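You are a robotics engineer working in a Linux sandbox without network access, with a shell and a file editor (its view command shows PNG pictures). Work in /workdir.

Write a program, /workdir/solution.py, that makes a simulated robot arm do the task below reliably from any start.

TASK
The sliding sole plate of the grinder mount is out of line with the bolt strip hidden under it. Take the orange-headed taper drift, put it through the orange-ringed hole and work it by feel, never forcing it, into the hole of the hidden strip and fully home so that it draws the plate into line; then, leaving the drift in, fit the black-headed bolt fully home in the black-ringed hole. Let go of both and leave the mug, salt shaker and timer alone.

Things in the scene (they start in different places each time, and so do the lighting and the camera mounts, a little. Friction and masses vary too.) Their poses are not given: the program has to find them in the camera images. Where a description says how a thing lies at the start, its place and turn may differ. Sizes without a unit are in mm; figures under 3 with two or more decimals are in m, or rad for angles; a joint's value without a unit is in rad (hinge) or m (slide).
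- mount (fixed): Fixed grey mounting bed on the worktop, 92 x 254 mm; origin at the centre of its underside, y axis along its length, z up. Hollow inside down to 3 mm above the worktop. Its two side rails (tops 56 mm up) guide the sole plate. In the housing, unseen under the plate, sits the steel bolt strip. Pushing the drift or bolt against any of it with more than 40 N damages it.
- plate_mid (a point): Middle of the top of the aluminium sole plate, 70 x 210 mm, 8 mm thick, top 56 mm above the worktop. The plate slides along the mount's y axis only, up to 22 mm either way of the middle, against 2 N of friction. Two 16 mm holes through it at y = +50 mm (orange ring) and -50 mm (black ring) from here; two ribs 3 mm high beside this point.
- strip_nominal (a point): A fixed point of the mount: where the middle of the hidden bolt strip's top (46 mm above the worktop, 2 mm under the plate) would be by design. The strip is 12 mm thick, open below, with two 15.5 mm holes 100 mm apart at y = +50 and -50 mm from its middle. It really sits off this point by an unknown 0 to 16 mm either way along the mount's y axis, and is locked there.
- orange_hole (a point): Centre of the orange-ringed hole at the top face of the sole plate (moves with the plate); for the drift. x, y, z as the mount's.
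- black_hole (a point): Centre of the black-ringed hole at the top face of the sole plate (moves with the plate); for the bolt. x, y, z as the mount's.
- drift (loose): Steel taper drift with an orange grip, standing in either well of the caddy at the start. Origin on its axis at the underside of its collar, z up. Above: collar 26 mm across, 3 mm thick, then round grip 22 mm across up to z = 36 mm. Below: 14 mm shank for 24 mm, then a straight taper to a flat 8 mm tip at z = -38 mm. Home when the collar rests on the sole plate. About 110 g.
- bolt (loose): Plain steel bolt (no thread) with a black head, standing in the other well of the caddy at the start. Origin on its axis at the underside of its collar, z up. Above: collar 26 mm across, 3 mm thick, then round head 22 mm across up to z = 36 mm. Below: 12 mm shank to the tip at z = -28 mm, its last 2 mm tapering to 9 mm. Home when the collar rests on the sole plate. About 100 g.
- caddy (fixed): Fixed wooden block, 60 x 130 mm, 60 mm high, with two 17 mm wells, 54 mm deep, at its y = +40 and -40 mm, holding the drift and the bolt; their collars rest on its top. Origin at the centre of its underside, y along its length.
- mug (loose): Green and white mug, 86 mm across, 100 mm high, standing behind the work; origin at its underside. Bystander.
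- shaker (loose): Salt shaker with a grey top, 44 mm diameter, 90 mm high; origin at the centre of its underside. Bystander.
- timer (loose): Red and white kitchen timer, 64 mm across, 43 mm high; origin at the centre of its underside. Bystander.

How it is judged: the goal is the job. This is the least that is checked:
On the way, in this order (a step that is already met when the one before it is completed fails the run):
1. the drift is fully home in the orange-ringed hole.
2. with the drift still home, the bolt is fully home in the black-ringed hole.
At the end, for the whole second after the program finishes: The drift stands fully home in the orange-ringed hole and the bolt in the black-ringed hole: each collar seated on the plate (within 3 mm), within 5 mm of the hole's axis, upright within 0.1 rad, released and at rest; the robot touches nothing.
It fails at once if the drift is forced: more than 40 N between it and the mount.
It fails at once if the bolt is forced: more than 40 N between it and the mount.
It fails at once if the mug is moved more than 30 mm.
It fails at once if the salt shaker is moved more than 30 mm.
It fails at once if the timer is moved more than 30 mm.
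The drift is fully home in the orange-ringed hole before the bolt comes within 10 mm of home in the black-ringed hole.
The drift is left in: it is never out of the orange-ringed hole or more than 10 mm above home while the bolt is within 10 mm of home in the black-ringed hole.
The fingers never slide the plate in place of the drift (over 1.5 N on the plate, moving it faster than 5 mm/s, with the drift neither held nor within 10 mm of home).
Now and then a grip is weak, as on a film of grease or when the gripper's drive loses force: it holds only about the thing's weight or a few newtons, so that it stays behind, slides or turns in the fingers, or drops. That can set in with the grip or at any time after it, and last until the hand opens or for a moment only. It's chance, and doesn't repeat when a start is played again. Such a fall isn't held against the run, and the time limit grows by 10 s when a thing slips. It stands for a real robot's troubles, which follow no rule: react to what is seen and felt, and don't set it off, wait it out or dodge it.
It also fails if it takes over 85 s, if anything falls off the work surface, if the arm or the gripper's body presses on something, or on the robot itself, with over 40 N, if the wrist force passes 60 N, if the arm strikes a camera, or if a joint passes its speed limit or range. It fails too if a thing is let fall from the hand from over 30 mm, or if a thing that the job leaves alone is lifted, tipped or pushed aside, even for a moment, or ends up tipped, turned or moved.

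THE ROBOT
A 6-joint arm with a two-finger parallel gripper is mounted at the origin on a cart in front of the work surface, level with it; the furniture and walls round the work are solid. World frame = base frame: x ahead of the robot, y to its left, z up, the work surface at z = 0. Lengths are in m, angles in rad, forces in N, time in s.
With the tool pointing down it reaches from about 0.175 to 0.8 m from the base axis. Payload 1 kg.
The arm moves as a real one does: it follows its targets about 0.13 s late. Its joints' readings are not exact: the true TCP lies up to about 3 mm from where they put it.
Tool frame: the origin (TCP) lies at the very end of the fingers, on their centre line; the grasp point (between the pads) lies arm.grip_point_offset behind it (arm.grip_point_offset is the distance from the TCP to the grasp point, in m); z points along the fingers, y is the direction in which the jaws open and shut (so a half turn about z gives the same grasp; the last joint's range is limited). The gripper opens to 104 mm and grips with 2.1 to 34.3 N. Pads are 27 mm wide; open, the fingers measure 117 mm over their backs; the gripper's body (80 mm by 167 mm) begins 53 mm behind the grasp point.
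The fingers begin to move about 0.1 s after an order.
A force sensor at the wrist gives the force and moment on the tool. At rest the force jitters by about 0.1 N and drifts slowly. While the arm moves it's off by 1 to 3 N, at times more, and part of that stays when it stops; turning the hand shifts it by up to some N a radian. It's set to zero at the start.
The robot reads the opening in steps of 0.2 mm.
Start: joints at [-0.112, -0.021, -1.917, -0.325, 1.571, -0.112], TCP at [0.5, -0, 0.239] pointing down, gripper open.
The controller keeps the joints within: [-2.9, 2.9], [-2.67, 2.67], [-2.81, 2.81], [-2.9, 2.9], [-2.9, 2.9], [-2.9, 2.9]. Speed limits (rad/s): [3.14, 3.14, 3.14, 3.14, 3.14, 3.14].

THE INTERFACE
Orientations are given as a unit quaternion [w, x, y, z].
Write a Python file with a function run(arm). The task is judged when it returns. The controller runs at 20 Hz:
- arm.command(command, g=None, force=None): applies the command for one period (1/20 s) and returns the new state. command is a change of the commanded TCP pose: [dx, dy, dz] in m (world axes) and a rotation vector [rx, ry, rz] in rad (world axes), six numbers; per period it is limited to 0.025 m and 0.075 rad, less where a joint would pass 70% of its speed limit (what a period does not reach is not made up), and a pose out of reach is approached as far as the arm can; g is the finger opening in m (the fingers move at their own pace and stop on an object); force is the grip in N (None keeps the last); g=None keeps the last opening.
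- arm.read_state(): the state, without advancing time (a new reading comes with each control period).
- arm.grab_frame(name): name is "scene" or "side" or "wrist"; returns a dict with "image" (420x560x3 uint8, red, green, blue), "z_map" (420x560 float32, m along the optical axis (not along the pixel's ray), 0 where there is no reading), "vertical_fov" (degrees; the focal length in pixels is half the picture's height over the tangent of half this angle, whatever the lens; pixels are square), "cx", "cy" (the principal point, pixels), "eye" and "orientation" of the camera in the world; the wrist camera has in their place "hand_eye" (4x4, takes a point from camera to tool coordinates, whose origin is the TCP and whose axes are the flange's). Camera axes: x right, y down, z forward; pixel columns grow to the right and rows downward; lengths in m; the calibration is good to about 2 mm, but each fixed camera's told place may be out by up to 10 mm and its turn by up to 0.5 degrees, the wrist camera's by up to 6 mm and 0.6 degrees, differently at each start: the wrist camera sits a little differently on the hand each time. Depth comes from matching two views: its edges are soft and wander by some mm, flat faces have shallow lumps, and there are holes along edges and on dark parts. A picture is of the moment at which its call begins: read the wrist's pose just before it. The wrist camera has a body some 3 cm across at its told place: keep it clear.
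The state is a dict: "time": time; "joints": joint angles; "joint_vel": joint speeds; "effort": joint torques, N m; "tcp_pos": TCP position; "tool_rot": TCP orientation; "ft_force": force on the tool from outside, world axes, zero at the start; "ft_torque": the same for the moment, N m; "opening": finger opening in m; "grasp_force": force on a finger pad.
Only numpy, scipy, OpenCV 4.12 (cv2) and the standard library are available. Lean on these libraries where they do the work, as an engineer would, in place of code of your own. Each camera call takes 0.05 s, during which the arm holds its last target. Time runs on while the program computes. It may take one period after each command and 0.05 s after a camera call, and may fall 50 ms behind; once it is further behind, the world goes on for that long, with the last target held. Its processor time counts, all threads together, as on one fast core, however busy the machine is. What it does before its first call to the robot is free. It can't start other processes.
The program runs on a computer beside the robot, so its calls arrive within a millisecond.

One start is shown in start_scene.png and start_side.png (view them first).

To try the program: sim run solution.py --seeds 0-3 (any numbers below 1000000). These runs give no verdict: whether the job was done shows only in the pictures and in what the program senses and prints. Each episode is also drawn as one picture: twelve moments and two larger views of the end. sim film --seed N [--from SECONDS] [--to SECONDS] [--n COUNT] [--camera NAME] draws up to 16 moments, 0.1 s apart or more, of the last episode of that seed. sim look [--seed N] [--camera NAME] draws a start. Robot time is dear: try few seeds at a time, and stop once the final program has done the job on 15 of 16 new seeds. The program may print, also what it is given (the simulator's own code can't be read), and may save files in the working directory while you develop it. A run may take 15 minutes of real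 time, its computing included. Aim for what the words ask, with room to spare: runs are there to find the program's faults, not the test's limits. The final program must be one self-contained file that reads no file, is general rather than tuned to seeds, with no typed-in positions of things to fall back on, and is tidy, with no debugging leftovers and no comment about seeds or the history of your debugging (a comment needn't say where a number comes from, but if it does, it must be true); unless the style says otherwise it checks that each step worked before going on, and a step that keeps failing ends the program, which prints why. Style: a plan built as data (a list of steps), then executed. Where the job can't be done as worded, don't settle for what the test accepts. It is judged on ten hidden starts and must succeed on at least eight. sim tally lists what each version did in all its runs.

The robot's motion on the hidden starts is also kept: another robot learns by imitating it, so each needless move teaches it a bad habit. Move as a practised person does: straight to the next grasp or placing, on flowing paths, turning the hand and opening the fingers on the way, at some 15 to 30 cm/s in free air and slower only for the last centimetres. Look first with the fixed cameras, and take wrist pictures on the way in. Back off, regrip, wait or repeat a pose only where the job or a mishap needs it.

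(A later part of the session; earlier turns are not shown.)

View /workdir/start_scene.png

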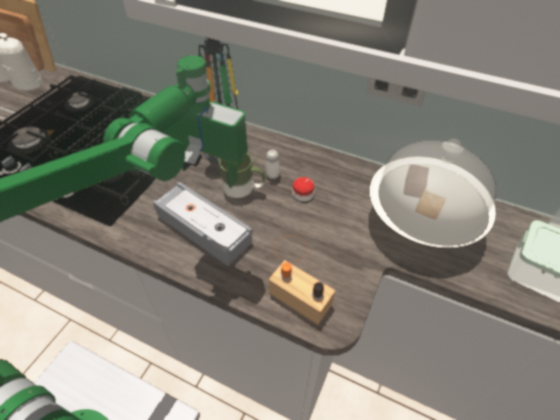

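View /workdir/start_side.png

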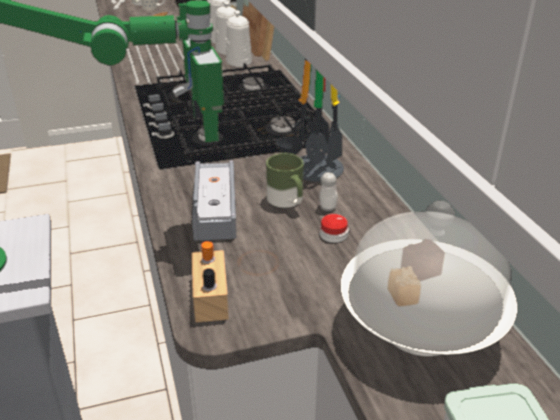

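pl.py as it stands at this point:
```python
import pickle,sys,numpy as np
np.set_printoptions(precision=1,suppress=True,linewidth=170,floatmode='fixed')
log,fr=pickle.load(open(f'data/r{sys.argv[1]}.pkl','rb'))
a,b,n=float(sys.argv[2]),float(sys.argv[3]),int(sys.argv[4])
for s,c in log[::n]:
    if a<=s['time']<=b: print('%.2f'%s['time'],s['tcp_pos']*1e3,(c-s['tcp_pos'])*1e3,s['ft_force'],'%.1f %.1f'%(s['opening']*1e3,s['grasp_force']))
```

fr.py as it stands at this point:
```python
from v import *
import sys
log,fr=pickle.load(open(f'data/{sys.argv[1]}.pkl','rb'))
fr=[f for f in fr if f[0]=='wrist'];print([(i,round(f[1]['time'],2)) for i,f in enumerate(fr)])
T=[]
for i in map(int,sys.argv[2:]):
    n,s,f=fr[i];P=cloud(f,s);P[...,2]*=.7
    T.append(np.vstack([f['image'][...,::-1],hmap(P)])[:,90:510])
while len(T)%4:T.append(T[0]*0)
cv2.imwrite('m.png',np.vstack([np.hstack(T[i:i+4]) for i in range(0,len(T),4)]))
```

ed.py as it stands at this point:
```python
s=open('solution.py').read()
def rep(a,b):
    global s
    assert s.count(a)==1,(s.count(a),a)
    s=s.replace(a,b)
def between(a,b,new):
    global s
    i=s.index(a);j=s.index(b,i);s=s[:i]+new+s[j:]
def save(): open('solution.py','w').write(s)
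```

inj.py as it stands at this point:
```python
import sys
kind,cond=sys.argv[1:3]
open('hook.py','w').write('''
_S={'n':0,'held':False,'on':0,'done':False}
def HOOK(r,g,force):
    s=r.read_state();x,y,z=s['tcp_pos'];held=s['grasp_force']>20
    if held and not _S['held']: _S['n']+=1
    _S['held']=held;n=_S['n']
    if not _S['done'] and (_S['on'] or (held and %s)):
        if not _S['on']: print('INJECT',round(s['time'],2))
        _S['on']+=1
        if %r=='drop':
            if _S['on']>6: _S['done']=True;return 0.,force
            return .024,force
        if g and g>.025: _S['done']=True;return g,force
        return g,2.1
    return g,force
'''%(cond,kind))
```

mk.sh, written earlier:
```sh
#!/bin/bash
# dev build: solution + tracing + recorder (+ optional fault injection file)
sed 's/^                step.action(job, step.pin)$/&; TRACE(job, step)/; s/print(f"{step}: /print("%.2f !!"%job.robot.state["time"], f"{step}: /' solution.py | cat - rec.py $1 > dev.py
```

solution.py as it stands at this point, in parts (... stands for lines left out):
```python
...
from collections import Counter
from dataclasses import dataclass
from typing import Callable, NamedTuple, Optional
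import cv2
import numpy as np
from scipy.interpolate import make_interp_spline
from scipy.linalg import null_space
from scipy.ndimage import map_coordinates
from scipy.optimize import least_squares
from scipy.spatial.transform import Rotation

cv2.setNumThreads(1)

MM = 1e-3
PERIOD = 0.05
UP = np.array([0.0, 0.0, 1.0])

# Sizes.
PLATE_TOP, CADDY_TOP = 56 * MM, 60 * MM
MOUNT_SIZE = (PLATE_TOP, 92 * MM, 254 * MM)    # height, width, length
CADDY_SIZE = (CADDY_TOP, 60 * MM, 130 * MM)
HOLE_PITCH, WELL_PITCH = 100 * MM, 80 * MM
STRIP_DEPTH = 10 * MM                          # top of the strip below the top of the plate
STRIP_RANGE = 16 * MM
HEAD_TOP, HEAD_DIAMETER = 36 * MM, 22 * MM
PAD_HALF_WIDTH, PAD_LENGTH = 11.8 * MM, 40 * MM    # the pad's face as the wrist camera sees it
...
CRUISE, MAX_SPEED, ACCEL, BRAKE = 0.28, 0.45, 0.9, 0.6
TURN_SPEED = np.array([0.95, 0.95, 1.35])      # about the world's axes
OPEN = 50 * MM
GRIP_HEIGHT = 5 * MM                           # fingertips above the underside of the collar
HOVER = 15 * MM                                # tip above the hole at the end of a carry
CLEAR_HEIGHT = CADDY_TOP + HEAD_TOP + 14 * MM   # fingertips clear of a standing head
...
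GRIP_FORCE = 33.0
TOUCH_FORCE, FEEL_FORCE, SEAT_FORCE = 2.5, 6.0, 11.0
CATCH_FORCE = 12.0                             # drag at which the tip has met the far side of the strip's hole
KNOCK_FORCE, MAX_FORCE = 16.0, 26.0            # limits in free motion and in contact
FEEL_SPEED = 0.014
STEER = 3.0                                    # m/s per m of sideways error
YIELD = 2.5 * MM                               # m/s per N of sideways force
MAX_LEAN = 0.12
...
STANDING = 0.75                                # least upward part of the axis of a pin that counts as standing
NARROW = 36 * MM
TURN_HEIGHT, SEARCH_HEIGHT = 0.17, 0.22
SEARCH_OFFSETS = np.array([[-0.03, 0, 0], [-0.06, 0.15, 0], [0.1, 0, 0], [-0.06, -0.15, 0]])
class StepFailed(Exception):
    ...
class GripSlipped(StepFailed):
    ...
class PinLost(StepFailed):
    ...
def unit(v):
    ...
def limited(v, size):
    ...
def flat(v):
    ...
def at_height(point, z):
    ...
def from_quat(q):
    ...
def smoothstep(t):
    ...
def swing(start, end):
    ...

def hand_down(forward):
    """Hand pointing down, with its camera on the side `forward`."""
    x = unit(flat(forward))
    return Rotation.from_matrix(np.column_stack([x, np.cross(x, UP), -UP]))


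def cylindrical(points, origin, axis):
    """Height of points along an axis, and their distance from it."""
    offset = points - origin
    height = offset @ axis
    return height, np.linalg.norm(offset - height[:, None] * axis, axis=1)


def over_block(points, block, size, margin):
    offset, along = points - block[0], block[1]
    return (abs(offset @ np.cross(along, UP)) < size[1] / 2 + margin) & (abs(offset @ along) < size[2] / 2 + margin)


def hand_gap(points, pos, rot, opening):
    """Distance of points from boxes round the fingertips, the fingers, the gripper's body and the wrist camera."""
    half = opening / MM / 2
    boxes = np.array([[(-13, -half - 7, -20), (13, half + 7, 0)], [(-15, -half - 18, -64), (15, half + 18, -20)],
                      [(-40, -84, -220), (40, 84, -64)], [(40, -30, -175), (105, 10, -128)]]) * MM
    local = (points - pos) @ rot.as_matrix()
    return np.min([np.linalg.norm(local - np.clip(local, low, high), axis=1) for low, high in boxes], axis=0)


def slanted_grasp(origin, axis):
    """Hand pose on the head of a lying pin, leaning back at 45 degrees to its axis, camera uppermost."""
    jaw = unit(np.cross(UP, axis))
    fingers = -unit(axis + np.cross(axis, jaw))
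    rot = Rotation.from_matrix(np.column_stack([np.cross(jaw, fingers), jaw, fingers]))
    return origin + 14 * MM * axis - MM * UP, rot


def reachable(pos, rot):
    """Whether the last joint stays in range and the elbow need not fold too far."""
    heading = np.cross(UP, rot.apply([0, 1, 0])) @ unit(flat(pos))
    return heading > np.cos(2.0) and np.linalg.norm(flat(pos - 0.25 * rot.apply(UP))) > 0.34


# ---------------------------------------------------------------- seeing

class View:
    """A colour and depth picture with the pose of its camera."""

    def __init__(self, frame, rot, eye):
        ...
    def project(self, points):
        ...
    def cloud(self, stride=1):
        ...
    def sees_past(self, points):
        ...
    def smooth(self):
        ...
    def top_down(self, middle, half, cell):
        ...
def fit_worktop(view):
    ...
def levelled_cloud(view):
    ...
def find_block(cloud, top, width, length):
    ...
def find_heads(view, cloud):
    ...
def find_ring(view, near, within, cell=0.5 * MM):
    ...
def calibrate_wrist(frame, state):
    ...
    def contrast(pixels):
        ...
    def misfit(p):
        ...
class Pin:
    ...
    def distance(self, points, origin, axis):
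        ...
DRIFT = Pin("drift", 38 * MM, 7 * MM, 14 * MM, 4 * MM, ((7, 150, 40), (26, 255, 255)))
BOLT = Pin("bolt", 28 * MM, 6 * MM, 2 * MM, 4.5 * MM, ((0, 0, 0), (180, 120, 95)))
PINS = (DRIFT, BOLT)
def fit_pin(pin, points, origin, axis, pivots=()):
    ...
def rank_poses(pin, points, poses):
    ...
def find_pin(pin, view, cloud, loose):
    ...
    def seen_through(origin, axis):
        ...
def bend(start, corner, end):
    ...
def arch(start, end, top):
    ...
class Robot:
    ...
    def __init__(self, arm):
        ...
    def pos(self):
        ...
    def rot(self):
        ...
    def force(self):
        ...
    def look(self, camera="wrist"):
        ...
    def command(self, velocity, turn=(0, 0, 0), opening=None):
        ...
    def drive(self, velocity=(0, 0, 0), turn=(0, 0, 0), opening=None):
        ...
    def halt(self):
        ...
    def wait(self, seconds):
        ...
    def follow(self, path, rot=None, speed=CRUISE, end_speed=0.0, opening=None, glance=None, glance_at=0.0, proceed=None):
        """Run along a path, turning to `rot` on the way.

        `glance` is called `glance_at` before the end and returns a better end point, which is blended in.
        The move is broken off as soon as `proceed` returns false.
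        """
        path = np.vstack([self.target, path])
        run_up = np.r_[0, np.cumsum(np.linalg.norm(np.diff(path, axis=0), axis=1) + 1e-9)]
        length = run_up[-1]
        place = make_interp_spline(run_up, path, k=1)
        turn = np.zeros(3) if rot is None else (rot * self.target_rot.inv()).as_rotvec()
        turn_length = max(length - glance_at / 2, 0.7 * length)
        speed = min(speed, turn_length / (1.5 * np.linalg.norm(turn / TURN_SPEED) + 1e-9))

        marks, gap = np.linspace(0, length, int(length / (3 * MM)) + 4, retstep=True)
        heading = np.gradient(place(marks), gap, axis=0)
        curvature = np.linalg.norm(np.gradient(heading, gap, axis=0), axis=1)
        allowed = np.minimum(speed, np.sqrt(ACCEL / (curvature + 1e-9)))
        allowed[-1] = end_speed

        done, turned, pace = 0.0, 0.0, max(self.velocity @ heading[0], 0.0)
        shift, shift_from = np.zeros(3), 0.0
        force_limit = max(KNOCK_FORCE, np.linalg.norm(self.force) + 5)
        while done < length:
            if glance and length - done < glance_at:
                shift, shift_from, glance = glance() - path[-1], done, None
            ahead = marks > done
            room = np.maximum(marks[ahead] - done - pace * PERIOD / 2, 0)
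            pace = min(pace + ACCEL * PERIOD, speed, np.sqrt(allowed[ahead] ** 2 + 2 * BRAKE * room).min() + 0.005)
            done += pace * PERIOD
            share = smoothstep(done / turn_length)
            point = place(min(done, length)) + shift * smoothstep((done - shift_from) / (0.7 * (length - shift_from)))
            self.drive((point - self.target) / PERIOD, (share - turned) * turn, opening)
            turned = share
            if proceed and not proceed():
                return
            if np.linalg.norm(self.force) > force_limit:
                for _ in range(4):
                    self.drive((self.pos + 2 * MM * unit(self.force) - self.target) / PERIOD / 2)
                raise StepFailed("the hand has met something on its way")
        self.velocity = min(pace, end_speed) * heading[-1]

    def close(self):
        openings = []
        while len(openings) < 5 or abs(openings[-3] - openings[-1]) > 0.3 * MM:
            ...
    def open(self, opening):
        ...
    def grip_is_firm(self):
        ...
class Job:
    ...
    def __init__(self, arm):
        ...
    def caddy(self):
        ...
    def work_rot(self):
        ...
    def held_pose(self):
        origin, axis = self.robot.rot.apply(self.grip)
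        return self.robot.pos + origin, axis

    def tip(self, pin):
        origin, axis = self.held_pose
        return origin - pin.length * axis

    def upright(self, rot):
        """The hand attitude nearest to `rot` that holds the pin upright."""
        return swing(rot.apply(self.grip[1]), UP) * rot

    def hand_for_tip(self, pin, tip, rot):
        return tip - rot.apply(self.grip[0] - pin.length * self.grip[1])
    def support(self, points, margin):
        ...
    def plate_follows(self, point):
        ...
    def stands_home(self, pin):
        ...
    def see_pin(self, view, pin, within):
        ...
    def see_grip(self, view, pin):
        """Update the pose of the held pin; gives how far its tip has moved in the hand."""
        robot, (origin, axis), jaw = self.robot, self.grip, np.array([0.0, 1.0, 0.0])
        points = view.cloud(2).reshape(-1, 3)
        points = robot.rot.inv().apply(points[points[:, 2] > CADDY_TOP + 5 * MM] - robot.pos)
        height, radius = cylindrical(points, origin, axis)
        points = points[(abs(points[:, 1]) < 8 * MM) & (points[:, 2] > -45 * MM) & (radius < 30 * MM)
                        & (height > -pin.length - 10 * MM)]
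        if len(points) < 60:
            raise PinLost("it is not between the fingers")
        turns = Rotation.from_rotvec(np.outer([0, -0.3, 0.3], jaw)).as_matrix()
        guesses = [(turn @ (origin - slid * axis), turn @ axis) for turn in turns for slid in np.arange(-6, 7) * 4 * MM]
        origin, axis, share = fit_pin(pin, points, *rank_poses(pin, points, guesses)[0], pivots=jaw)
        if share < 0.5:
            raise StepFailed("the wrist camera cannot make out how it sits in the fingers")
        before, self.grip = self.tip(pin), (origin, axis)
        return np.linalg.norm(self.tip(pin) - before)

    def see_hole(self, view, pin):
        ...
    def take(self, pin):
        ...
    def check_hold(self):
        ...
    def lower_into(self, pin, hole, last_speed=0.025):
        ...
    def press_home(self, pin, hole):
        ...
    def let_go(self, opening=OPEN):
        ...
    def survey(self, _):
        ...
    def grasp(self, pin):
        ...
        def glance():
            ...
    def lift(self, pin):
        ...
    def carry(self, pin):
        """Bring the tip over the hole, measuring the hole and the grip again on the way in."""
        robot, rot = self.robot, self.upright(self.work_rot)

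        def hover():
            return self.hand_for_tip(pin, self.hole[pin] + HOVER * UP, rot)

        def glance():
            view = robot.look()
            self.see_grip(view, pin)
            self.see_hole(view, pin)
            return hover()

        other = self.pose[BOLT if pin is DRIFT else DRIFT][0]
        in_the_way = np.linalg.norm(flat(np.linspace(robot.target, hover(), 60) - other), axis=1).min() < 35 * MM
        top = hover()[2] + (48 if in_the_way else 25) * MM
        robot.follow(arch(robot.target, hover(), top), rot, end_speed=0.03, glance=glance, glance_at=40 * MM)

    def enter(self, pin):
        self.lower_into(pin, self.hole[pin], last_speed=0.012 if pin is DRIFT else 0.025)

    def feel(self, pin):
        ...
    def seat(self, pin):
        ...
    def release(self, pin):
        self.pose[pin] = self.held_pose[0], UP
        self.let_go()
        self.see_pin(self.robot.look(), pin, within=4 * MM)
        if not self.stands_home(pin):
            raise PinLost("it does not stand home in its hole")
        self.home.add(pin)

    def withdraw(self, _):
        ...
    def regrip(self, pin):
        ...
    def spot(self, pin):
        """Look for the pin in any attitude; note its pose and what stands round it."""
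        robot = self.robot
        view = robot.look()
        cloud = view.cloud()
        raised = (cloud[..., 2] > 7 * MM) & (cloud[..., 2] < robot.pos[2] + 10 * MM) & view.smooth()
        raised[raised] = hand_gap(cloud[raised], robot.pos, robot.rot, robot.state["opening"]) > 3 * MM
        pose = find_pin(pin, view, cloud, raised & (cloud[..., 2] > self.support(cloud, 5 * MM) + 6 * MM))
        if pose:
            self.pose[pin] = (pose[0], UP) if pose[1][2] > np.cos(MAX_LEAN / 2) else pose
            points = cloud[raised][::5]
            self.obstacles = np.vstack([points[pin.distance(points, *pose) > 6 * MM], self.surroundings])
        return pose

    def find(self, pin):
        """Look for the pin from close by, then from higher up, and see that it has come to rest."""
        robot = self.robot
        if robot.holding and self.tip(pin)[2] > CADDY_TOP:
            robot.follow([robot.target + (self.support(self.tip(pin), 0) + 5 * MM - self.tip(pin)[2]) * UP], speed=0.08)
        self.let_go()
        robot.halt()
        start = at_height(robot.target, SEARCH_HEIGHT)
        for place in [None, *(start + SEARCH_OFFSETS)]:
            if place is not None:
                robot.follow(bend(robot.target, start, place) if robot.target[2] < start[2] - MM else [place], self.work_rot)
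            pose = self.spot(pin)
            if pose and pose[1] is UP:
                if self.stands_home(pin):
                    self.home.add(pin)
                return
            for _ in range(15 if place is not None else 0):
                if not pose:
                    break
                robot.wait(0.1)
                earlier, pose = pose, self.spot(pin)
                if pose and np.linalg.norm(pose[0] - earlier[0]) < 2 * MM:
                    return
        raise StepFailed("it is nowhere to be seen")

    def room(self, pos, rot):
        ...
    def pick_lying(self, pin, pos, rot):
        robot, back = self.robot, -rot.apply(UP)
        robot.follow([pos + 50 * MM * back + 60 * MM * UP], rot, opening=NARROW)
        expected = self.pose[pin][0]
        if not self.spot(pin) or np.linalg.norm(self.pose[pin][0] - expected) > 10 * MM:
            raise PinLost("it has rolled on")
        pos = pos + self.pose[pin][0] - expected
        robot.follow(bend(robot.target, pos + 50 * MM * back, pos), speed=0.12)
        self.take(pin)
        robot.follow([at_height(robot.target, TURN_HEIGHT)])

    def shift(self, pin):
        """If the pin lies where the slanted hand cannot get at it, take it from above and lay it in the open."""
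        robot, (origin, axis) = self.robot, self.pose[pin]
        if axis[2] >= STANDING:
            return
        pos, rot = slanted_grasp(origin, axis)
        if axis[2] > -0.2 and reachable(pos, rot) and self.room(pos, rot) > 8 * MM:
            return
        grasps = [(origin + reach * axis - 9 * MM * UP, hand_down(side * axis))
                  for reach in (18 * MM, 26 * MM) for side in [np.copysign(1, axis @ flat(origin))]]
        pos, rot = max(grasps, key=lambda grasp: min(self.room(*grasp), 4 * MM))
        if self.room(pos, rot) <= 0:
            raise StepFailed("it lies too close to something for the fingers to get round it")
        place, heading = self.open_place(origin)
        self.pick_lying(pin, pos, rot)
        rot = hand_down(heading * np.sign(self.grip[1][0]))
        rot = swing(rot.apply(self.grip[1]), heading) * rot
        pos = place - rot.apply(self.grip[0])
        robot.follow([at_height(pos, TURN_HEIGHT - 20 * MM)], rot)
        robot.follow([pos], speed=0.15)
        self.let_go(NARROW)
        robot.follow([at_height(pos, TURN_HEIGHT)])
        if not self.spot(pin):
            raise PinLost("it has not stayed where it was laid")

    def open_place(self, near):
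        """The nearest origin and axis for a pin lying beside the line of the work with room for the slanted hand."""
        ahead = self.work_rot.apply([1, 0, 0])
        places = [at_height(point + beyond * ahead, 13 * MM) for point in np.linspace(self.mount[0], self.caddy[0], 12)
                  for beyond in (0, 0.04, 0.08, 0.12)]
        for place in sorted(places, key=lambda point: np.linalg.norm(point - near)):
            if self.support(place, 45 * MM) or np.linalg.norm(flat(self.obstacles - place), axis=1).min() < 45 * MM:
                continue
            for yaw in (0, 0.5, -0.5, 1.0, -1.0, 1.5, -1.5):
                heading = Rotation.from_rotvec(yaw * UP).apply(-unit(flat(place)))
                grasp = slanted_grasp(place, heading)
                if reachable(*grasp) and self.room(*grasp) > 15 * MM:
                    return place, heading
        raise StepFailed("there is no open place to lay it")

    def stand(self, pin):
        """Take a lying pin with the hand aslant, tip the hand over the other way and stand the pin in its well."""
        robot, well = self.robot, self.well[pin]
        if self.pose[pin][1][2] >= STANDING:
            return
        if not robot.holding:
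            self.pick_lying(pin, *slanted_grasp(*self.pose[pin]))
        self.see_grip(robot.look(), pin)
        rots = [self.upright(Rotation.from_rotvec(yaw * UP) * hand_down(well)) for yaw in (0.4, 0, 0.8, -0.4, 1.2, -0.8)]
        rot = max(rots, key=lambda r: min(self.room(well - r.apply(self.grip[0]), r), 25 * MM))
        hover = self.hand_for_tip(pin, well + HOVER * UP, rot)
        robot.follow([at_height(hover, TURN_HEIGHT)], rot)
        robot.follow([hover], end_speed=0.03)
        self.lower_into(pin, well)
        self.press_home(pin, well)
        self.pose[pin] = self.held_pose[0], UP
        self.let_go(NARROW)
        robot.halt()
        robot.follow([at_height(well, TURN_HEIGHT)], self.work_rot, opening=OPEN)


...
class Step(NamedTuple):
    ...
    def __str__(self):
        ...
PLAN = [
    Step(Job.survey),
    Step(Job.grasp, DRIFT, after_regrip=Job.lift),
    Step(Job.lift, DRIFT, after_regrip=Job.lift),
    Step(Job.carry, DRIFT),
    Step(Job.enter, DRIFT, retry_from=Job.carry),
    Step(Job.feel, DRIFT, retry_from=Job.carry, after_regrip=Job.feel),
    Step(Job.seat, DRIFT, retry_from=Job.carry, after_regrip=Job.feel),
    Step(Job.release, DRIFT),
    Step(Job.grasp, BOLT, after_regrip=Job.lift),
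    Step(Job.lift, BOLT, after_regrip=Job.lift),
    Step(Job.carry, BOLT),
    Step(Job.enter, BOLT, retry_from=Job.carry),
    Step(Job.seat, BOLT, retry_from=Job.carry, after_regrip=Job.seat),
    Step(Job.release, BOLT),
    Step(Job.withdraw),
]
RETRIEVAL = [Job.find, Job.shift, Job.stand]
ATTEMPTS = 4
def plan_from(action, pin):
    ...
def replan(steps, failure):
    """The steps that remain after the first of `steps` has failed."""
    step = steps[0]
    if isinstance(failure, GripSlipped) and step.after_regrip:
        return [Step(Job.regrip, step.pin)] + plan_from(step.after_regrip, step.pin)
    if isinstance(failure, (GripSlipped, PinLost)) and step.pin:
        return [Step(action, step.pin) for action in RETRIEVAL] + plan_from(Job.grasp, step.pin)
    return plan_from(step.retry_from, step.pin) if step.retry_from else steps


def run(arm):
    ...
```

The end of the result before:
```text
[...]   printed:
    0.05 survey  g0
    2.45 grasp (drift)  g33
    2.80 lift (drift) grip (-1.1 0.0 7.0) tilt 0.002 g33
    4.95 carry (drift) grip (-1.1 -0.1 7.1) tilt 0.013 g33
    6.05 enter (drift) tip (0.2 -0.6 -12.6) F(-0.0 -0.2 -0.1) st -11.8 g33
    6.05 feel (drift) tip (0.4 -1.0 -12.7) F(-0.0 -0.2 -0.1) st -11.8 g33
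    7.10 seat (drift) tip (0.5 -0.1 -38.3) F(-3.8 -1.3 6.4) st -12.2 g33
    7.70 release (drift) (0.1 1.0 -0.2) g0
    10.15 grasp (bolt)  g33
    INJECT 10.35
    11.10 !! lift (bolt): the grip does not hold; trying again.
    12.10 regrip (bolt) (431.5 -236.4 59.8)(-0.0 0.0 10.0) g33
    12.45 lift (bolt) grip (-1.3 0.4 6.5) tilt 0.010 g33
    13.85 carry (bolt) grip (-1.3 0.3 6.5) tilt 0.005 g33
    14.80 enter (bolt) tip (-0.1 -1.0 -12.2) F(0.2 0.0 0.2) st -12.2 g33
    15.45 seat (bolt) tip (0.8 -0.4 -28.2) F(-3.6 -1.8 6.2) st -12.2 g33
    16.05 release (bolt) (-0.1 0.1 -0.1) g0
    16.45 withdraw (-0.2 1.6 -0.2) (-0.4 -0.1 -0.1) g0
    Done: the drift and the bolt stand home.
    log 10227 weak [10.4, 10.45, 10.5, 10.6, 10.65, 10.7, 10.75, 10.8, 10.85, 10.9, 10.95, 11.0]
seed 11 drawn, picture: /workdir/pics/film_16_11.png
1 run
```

```bash
cd /workdir; python3 pl.py 10435 4.9 13 6;python3 pl.py 10435 13 14 1; python3 fr.py r10435 2 3 4 5; sim film --seed 10 --from 3 --to 13.6 --n 16 --camera side
```

View /workdir/pics/film_15_10.png

```text
5.28 [497.0  46.5 218.4] [ 2.6 -6.8 -9.7] [-0.3  0.0  0.2] 38.8 0.0
5.58 [507.2  29.5 198.9] [  3.3  -7.0 -10.1] [-0.4  0.4  0.0] 35.9 0.0
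5.88 [517.9  12.2 178.8] [ 3.4 -7.0 -9.9] [ 0.0  0.2 -0.3] 35.9 0.0
6.18 [527.5  -4.9 157.4] [ 4.7 -7.2 -8.3] [-0.6 -2.3 -0.7] 35.9 0.0
6.48 [538.4 -22.1 137.7] [ 4.7 -7.3 -8.4] [ 0.5 -2.0  0.1] 35.9 0.0
6.78 [549.0 -39.3 118.1] [ 3.2 -4.6 -5.6] [ 0.7 -2.3  0.1] 35.9 0.0
7.19 [555.0 -45.3 108.7] [ -2.6   1.1 -15.4] [ 1.0 -2.5  0.0] 35.9 0.0
7.49 [554.0 -44.5  73.3] [ -1.8   0.5 -16.0] [ 0.6 -1.9  0.4] 35.9 0.0
7.79 [554.0 -44.4  37.2] [ -1.8   0.4 -15.9] [ 0.7 -2.0  0.1] 35.9 0.0
8.09 [553.2 -44.5   6.9] [-1.0  0.5 -4.6] [ 0.8 -1.7 -0.2] 35.9 0.0
8.39 [553.4 -44.4   4.2] [-1.3  0.5 -1.9] [ 0.8 -2.2  0.2] 21.5 33.0
8.69 [551.4 -43.8  14.4] [ 0.8 -0.1 21.6] [ 0.6 -2.0 -1.3] 21.5 33.0
8.99 [551.8 -43.8  85.6] [ 0.4 -0.1 33.4] [ 0.3 -1.3 -1.0] 21.5 33.0
9.29 [552.4 -43.3 152.4] [-0.2 -0.7 14.1] [ 1.0 -2.3 -1.4] 21.5 33.0
9.59 [553.4 -42.4 169.8] [ 1.5 -3.6 -0.8] [ 0.6 -2.2 -1.5] 21.5 33.0
9.89 [558.9 -48.3 169.8] [ 1.4 -1.7 -2.7] [ 0.9 -1.9 -1.3] 21.5 33.0
10.19 [564.3 -52.8 167.8] [ 1.4 -1.3 -2.7] [ 1.2 -2.3 -0.9] 21.5 33.0
10.49 [569.7 -56.7 165.9] [ 1.4 -1.4 -2.7] [ 2.5 -2.7 -1.2] 21.5 33.0
10.79 [575.1 -60.8 163.9] [ 1.4 -1.4 -2.7] [ 2.0 -2.0 -0.4] 21.5 33.0
11.09 [580.6 -65.4 162.0] [ 1.2 -0.9 -2.7] [ 2.3 -6.0 -0.5] 21.5 33.0
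11.39 [595.1  26.6 160.1] [ -7.9 -96.8  -2.8] [ 3.4 -1.4 -0.9] 21.5 33.0
11.69 [590.6 129.1 158.2] [   2.0 -203.4   -2.9] [ 2.9 -1.5 -1.3] 21.5 33.0
11.99 [573.4 209.6 156.3] [  24.7 -287.9   -2.9] [ 3.9 -1.4 -1.1] 21.5 33.0
12.29 [555.5 262.8 154.4] [  48.0 -345.2   -3.0] [ 3.4 -1.7 -1.2] 21.5 33.0
12.59 [548.8 283.3 152.2] [  58.5 -368.6   -2.2] [ 3.6 -0.6 -1.0] 21.5 33.0
12.89 [550.2 284.3 133.9] [  57.1 -369.6  -19.9] [ 4.5 -0.6 -0.6] 21.5 33.0
13.04 [549.8 284.1 111.4] [  57.5 -369.4  -19.9] [ 3.1 -0.7 -1.5] 21.5 33.0
13.09 [549.8 284.1 103.9] [  57.5 -369.5  -19.9] [ 3.5 -0.5 -0.8] 21.5 33.0
13.14 [549.8 284.1  96.4] [  57.5 -369.4  -19.9] [ 3.5 -0.3 -1.7] 21.5 33.0
13.19 [549.8 284.1  88.9] [  57.5 -369.4  -19.9] [ 3.4 -0.3 -0.8] 21.5 33.0
13.24 [549.8 284.1  81.4] [  57.5 -369.4  -19.9] [ 4.1 -0.7 -0.9] 21.5 33.0
13.29 [549.8 284.1  73.9] [  57.5 -369.5  -19.9] [ 3.9 -0.9 -0.9] 21.5 33.0
13.34 [549.9 284.2  66.4] [  57.5 -369.5  -19.9] [ 4.0 -0.8 -1.2] 21.5 33.0
13.39 [549.9 284.2  58.9] [  57.4 -369.5  -19.9] [ 3.4 -0.6 -0.3] 21.5 33.0
13.44 [549.9 284.2  51.4] [  57.4 -369.5  -19.9] [ 3.2 -0.9 -0.5] 21.5 33.0
13.49 [550.5 283.5  44.4] [  56.8 -368.8  -20.4] [ 2.9 -1.3  1.7] 21.5 33.0
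13.54 [552.9 281.6  38.9] [  54.4 -366.9  -21.7] [-8.6 -4.8 25.7] 21.5 46.3
13.59 [554.9 282.0  38.4] [  49.1 -345.1  -19.8] [-30.8 -16.3  49.5] 21.3 60.0
[(0, 0.05), (1, 0.95), (2, 2.4), (3, 4.0), (4, 4.8), (5, 4.95), (6, 6.88)]
picture: /workdir/pics/part_2_10.png
```

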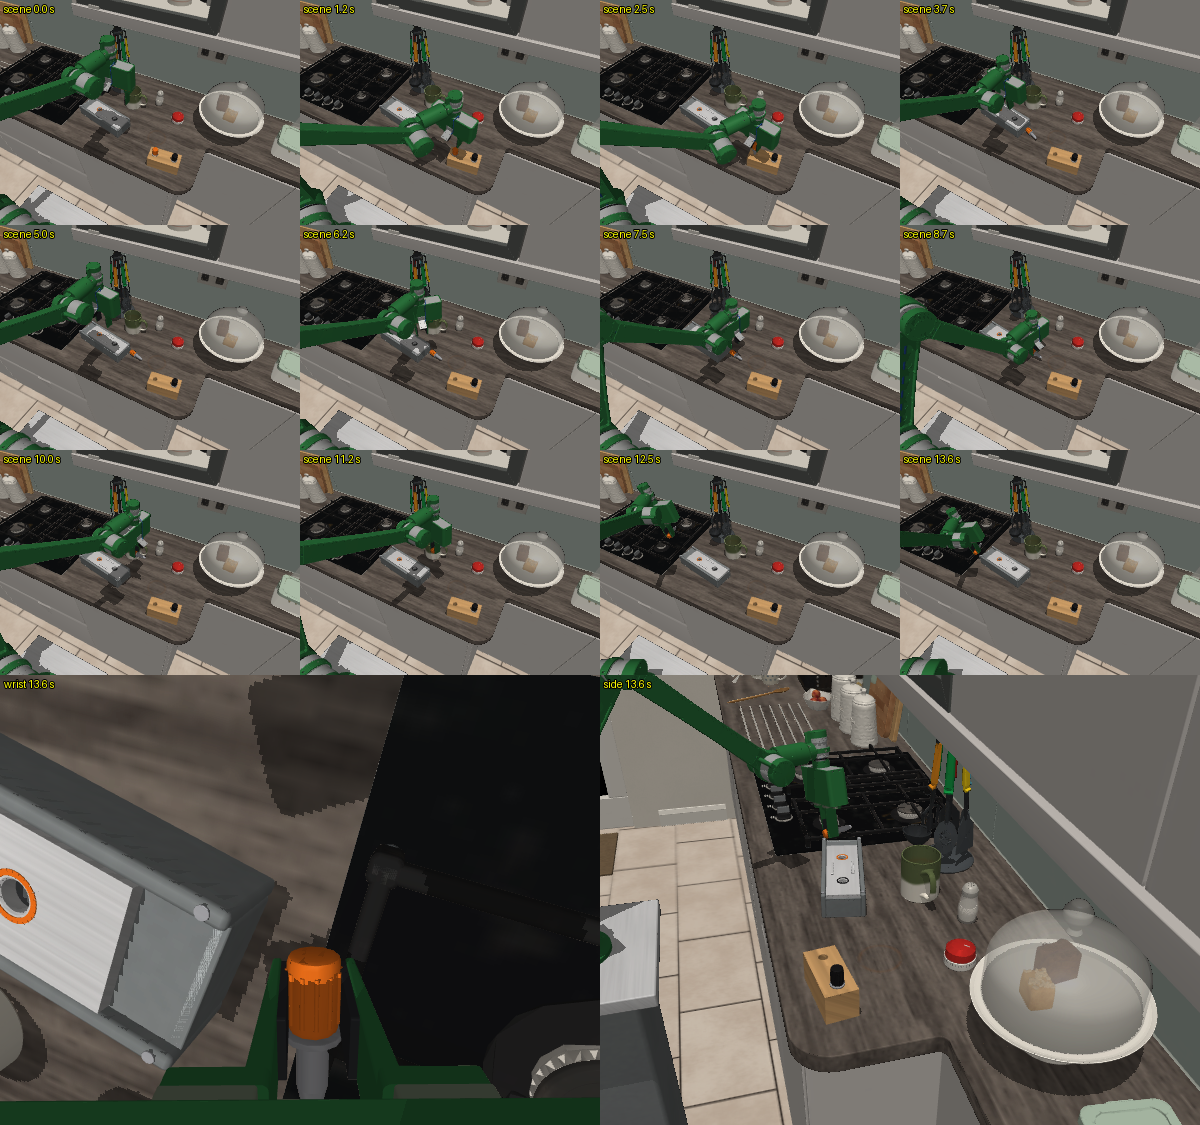

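```bash
cd /workdir; python3 - <<'E'
from ed import *
rep('''def cylindrical''','''def attitude(rot):
    """A hand's tilt from the vertical about x and y, and its yaw. Blending these never winds the wrist right round."""
    tilt = swing(-UP, rot.apply(UP))
    forward = (tilt.inv() * rot).apply(AHEAD)
    return np.append(tilt.as_rotvec()[:2], np.arctan2(forward[1], forward[0]))


def from_attitude(angles):
    return Rotation.from_rotvec(flat(angles)) * Rotation.from_euler("xz", [np.pi, angles[2]])


def cylindrical''')
rep("UP = np.array([0.0, 0.0, 1.0])","AHEAD, JAW, UP = np.eye(3)    # the jaws close along the tool's y axis")
between("def reachable","# -----",'''def reachable(pos, rot):
    """Whether the last joint stays in range and the elbow need not fold too far."""
    wrist = pos - 0.25 * rot.apply(UP)
    return abs(attitude(rot)[2] - np.arctan2(wrist[1], wrist[0])) < 2.4 and np.linalg.norm(flat(wrist)) > 0.34


''')
rep('''def hand_gap''','''def block_top(block, size):
    """Points spread over the top of a block."""
    u, v = np.mgrid[-0.5:0.5:12j, -0.5:0.5:40j].reshape(2, -1, 1)
    return block[0] + u * size[1] * np.cross(block[1], UP) + v * size[2] * block[1]


def hand_gap''')
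rep("        turn = np.zeros(3) if rot is None else (rot * self.target_rot.inv()).as_rotvec()\n","        facing = attitude(self.target_rot)\n        turn = np.zeros(3) if rot is None else attitude(rot) - facing\n")
rep("done, turned, pace = 0.0, 0.0, max","done, pace = 0.0, max")
rep("            share = smoothstep(done / turn_length)\n","            step = from_attitude(facing + smoothstep(done / turn_length) * turn) * self.target_rot.inv()\n")
rep("(share - turned) * turn, opening)\n            turned = share\n","step.as_rotvec(), opening)\n")
rep('''                raise StepFailed("the hand has met something on its way")
''','''                raise StepFailed("the hand has met something on its way")
            if np.linalg.norm(self.pos - self.target) > 60 * MM:
                self.wait(0.5)
                self.target, self.target_rot = self.pos.copy(), self.rot
                raise StepFailed("the arm cannot follow the path")
''')
rep("robot, (origin, axis), jaw = self.robot, self.grip, np.array([0.0, 1.0, 0.0])","robot, (origin, axis) = self.robot, self.grip")
rep("0.3], jaw)","0.3], JAW)");rep("pivots=jaw","pivots=JAW");rep("self.work_rot.apply([1, 0, 0])","self.work_rot.apply(AHEAD)")
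rep('''            self.obstacles = np.vstack([points[pin.distance(points, *pose) > 6 * MM], self.surroundings])
''','''            other_head = self.other(pin) + HEAD_TOP * UP, AHEAD
            self.obstacles = np.vstack([points[pin.distance(points, *pose) > 6 * MM], self.surroundings,
                                        block_top(self.mount, MOUNT_SIZE), block_top(self.caddy, CADDY_SIZE),
                                        block_top(other_head, (0, HEAD_DIAMETER, HEAD_DIAMETER))])
''')
rep('''        other = self.pose[BOLT if pin is DRIFT else DRIFT][0]
        in_the_way = np.linalg.norm(flat(np.linspace(robot.target, hover(), 60) - other), axis=1).min() < 35 * MM
        top = hover()[2] + (48 if in_the_way else 25) * MM
''','''        berth = np.linalg.norm(flat(np.linspace(robot.target, hover(), 60) - self.other(pin)), axis=1).min()
        top = hover()[2] + (48 if berth < 35 * MM else 25) * MM
''')
rep('''    def upright(''','''    def other(self, pin):
        return self.pose[BOLT if pin is DRIFT else DRIFT][0]

    def upright(''')
between("        grasps = [(origin + reach","    def stand(",'''        side = -1 if reachable(origin, hand_down(-axis)) else 1
        grasps = [(origin + reach * axis - 8 * MM * UP, hand_down(side * axis)) for reach in (18 * MM, 26 * MM)]
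        pos, rot = max(grasps, key=lambda grasp: min(self.room(*grasp), 4 * MM))
        if self.room(pos, rot) <= 0:
            raise StepFailed("it lies too close to something for the fingers to get round it")
        place, heading = self.open_place(origin, side)
        self.pick_lying(pin, pos, rot)
        rot = hand_down(side * heading)
        rot = swing(rot.apply(self.grip[1]), heading) * rot
        pos = place - rot.apply(self.grip[0])
        robot.follow([at_height(pos, robot.target[2])], rot)
        robot.follow([pos + 12 * MM * UP], end_speed=0.03)
        robot.force_zero = robot.state["ft_force"]
        robot.follow([pos - MM * UP], speed=0.03, proceed=lambda: robot.force[2] < FEEL_FORCE)
        self.let_go(NARROW)
        robot.halt()
        if not self.spot(pin):
            raise PinLost("it has not stayed where it was laid")

    def open_place(self, near, side):
        """The nearest origin and axis for a lying pin, on or behind the line of the work, with room for the slanted hand."""
        ahead = self.work_rot.apply(AHEAD)
        places = [at_height(point + beyond * ahead, 13 * MM) for point in np.linspace(self.mount[0], self.caddy[0], 12)
                  for beyond in (0, 0.04, 0.08, 0.12)]
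        for place in sorted(places, key=lambda point: np.linalg.norm(point - near)):
            if np.linalg.norm(flat(self.obstacles - place), axis=1).min() < 45 * MM:
                continue
            for yaw in (0, 0.5, -0.5, 1.0, -1.0, 1.5, -1.5):
                heading = Rotation.from_rotvec(yaw * UP).apply(-unit(flat(place)))
                poses = slanted_grasp(place, heading), (place + 18 * MM * heading - 8 * MM * UP, hand_down(side * heading))
                if all(reachable(*pose) and self.room(*pose) > gap for pose, gap in zip(poses, (15 * MM, 5 * MM))):
                    return place, heading
        raise StepFailed("there is no open place to lay it")

''')
rep("        robot.follow([at_height(robot.target, TURN_HEIGHT)])\n","        robot.follow([at_height(robot.target, CLEAR_HEIGHT + 20 * MM)])\n")
# any failure while retrieving starts the retrieval over
rep("    if isinstance(failure, (GripSlipped, PinLost)) and step.pin:","    if step.pin and (isinstance(failure, (GripSlipped, PinLost)) or step.action in RETRIEVAL):")
rep("        if not robot.holding:\n            self.pick_lying(pin, *slanted","        self.pick_lying(pin, *slanted")
between("        if robot.holding and self.tip(pin)[2] > CADDY_TOP:","        self.let_go()\n        robot.halt()\n        start",'''        if robot.holding:
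            robot.force_zero = robot.state["ft_force"]
            robot.follow([robot.target - max(self.tip(pin)[2] - self.support(self.tip(pin), 0), 0) * UP],
                         speed=0.04, proceed=lambda: robot.force[2] < FEEL_FORCE)
''')
save()
E
t(){ python3 inj.py "$2" "$3"; ./mk.sh hook.py; sim run dev.py --seeds $1; }
t 10 drop "n==1 and y>-.13"; t 12 drop "n==2 and y>-.06";  t 13 drop "n==1 and y>.03"
```

```text
seed 10: ran (43.06 s, 0.26 s of it while the program computed)
  peaks (forces smoothed over 0.04 s; joint_speed as a share of its limit): {'wrist_N': 10.4, 'joint_speed': 0.44}
  printed:
    0.05 survey  g0
    2.05 grasp (drift)  g33
    2.40 lift (drift) grip (-1.1 -0.1 6.7) tilt 0.001 g33
    INJECT 3.0
    3.70 !! carry (drift): it has slipped out of the fingers; trying again.
    5.03 find (drift) (546.5 -62.6 11.9)(3.4 9.4 -0.6) g0
    14.60 shift (drift) (579.9 -64.6 12.5)(-6.4 -7.7 -0.5) g0
    25.60 stand (drift) (442.2 -205.3 59.6)(0.0 0.0 10.0) g0
    26.85 grasp (drift)  g33
    27.20 lift (drift) grip (-0.7 -0.1 6.9) tilt -0.005 g33
    29.00 carry (drift) grip (-0.8 0.1 6.8) tilt 0.007 g33
    29.95 enter (drift) tip (0.1 0.6 -10.1) F(-2.7 -0.5 5.0) st -23.0 g33
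    31.95 feel (drift) tip (-0.7 0.3 -12.2) F(1.9 -5.4 5.5) st 0.9 g33
    33.50 seat (drift) tip (1.2 -0.2 -37.8) F(-2.5 -0.2 5.6) st -2.1 g33
    34.10 release (drift) (-0.1 -0.0 -0.0) g0
    36.95 grasp (bolt)  g33
    37.25 lift (bolt) grip (-1.3 0.0 6.9) tilt 0.003 g33
    39.05 carry (bolt) grip (-1.3 0.1 6.9) tilt -0.000 g33
    40.00 enter (bolt) tip (-0.1 0.0 -12.1) F(-0.0 0.1 0.2) st -2.1 g33
    40.65 seat (bolt) tip (0.8 -0.4 -28.0) F(-3.7 -0.4 5.7) st -2.1 g33
    41.25 release (bolt) (0.2 -0.4 -0.0) g0
    41.65 withdraw (-0.1 0.4 0.1) (0.1 -0.2 -0.1) g0
    Done: the drift and the bolt stand home.
    log 10435 weak []
seed 10 drawn, picture: /workdir/pics/film_17_10.png
1 run
seed 12: ran (21.71 s, 0.06 s of it while the program computed)
  peaks (forces smoothed over 0.04 s; joint_speed as a share of its limit): {'wrist_N': 10.69, 'joint_speed': 0.2}
  printed:
    0.05 survey  g0
    2.40 grasp (drift)  g33
    2.75 lift (drift) grip (-0.9 0.1 7.0) tilt 0.005 g33
    4.85 carry (drift) grip (-0.8 0.1 7.0) tilt 0.006 g33
    5.80 enter (drift) tip (0.5 -0.5 -10.3) F(-1.7 -0.3 4.1) st -19.7 g33
    5.90 !! feel (drift): the grip has gone weak; trying again.
    INJECT 6.7
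    6.80 regrip (drift) (477.4 115.0 83.8)(-0.1 0.0 10.0) g33
    6.95 !! feel (drift): the grip has gone weak; trying again.
    8.00 regrip (drift) (477.4 114.7 83.8)(-0.1 0.0 10.0) g33
    9.85 feel (drift) tip (-1.2 0.8 -11.7) F(3.0 -2.8 3.2) st -3.3 g33
    11.25 seat (drift) tip (0.4 -0.1 -38.2) F(-3.1 -0.4 7.1) st -4.8 g33
    11.85 release (drift) (0.1 0.1 -0.1) g0
    14.30 grasp (bolt)  g33
    14.80 !! lift (bolt): the grip does not hold; trying again.
    15.90 regrip (bolt) (439.5 -220.9 59.8)(-0.0 -0.0 10.0) g33
    16.25 lift (bolt) grip (-1.5 0.0 7.0) tilt 0.011 g33
    17.65 carry (bolt) grip (-1.5 0.1 6.9) tilt 0.002 g33
    18.60 enter (bolt) tip (0.0 0.1 -12.1) F(-0.1 -0.0 0.1) st -4.8 g33
    19.30 seat (bolt) tip (0.2 -0.0 -28.3) F(-3.0 0.4 5.6) st -4.8 g33
    19.90 release (bolt) (0.5 0.1 -0.3) g0
    20.30 withdraw (-0.0 0.4 -0.0) (0.2 0.1 -0.2) g0
    Done: the drift and the bolt stand home.
    log 39207 weak [5.85, 5.9, 6.05, 6.1, 14.4, 14.45, 14.5, 14.55, 14.65, 14.7, 14.75, 14.8]
seed 12 drawn, picture: /workdir/pics/film_18_12.png
1 run
seed 13: ran (33.58 s, 0.33 s of it while the program computed)
  peaks (forces smoothed over 0.04 s; joint_speed as a share of its limit): {'wrist_N': 9.4, 'joint_speed': 0.49}
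  printed:
    0.05 survey  g0
    2.35 grasp (drift)  g33
    2.70 lift (drift) grip (-1.2 -0.0 7.0) tilt -0.001 g33
    INJECT 4.25
    4.75 !! carry (drift): the wrist camera cannot make out how it sits in the fingers; trying again.
    4.75 !! carry (drift): it is not between the fingers; trying again.
    4.90 !! find (drift): it has slipped out of the fingers; trying again.
    6.33 find (drift) (556.8 146.8 66.3)(0.5 10.0 0.3) g0
    6.33 shift (drift) (556.8 146.8 66.3)(0.5 10.0 0.3) g0
    18.47 stand (drift) (553.2 -301.2 60.2)(0.0 0.0 10.0) g0
    19.72 grasp (drift)  g33
    20.07 lift (drift) grip (-0.9 0.2 7.0) tilt 0.008 g33
    22.32 carry (drift) grip (-0.9 0.2 7.0) tilt 0.001 g33
    23.42 enter (drift) tip (0.0 0.2 -12.6) F(-0.1 -0.4 -0.1) st -14.7 g33
    23.42 feel (drift) tip (0.1 0.4 -12.6) F(-0.1 -0.4 -0.1) st -14.7 g33
    24.52 seat (drift) tip (1.0 -0.1 -38.1) F(-4.7 -1.7 6.7) st -14.6 g33
    25.12 release (drift) (-0.2 -0.4 -0.1) g0
    27.67 grasp (bolt)  g33
    27.97 lift (bolt) grip (-1.5 0.0 7.0) tilt 0.007 g33
    29.47 carry (bolt) grip (-1.3 -0.0 7.0) tilt 0.002 g33
    30.42 enter (bolt) tip (-0.0 -0.2 -12.1) F(0.4 -0.1 -0.2) st -14.6 g33
    31.17 seat (bolt) tip (0.4 0.3 -28.2) F(-3.5 -0.1 5.7) st -14.6 g33
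    31.77 release (bolt) (0.0 0.1 -0.2) g0
    32.17 withdraw (-0.2 0.2 -0.3) (0.1 0.4 -0.2) g0
    Done: the drift and the bolt stand home.
    log 26192 weak []
seed 13 drawn, picture: /workdir/pics/film_19_13.png
1 run
```

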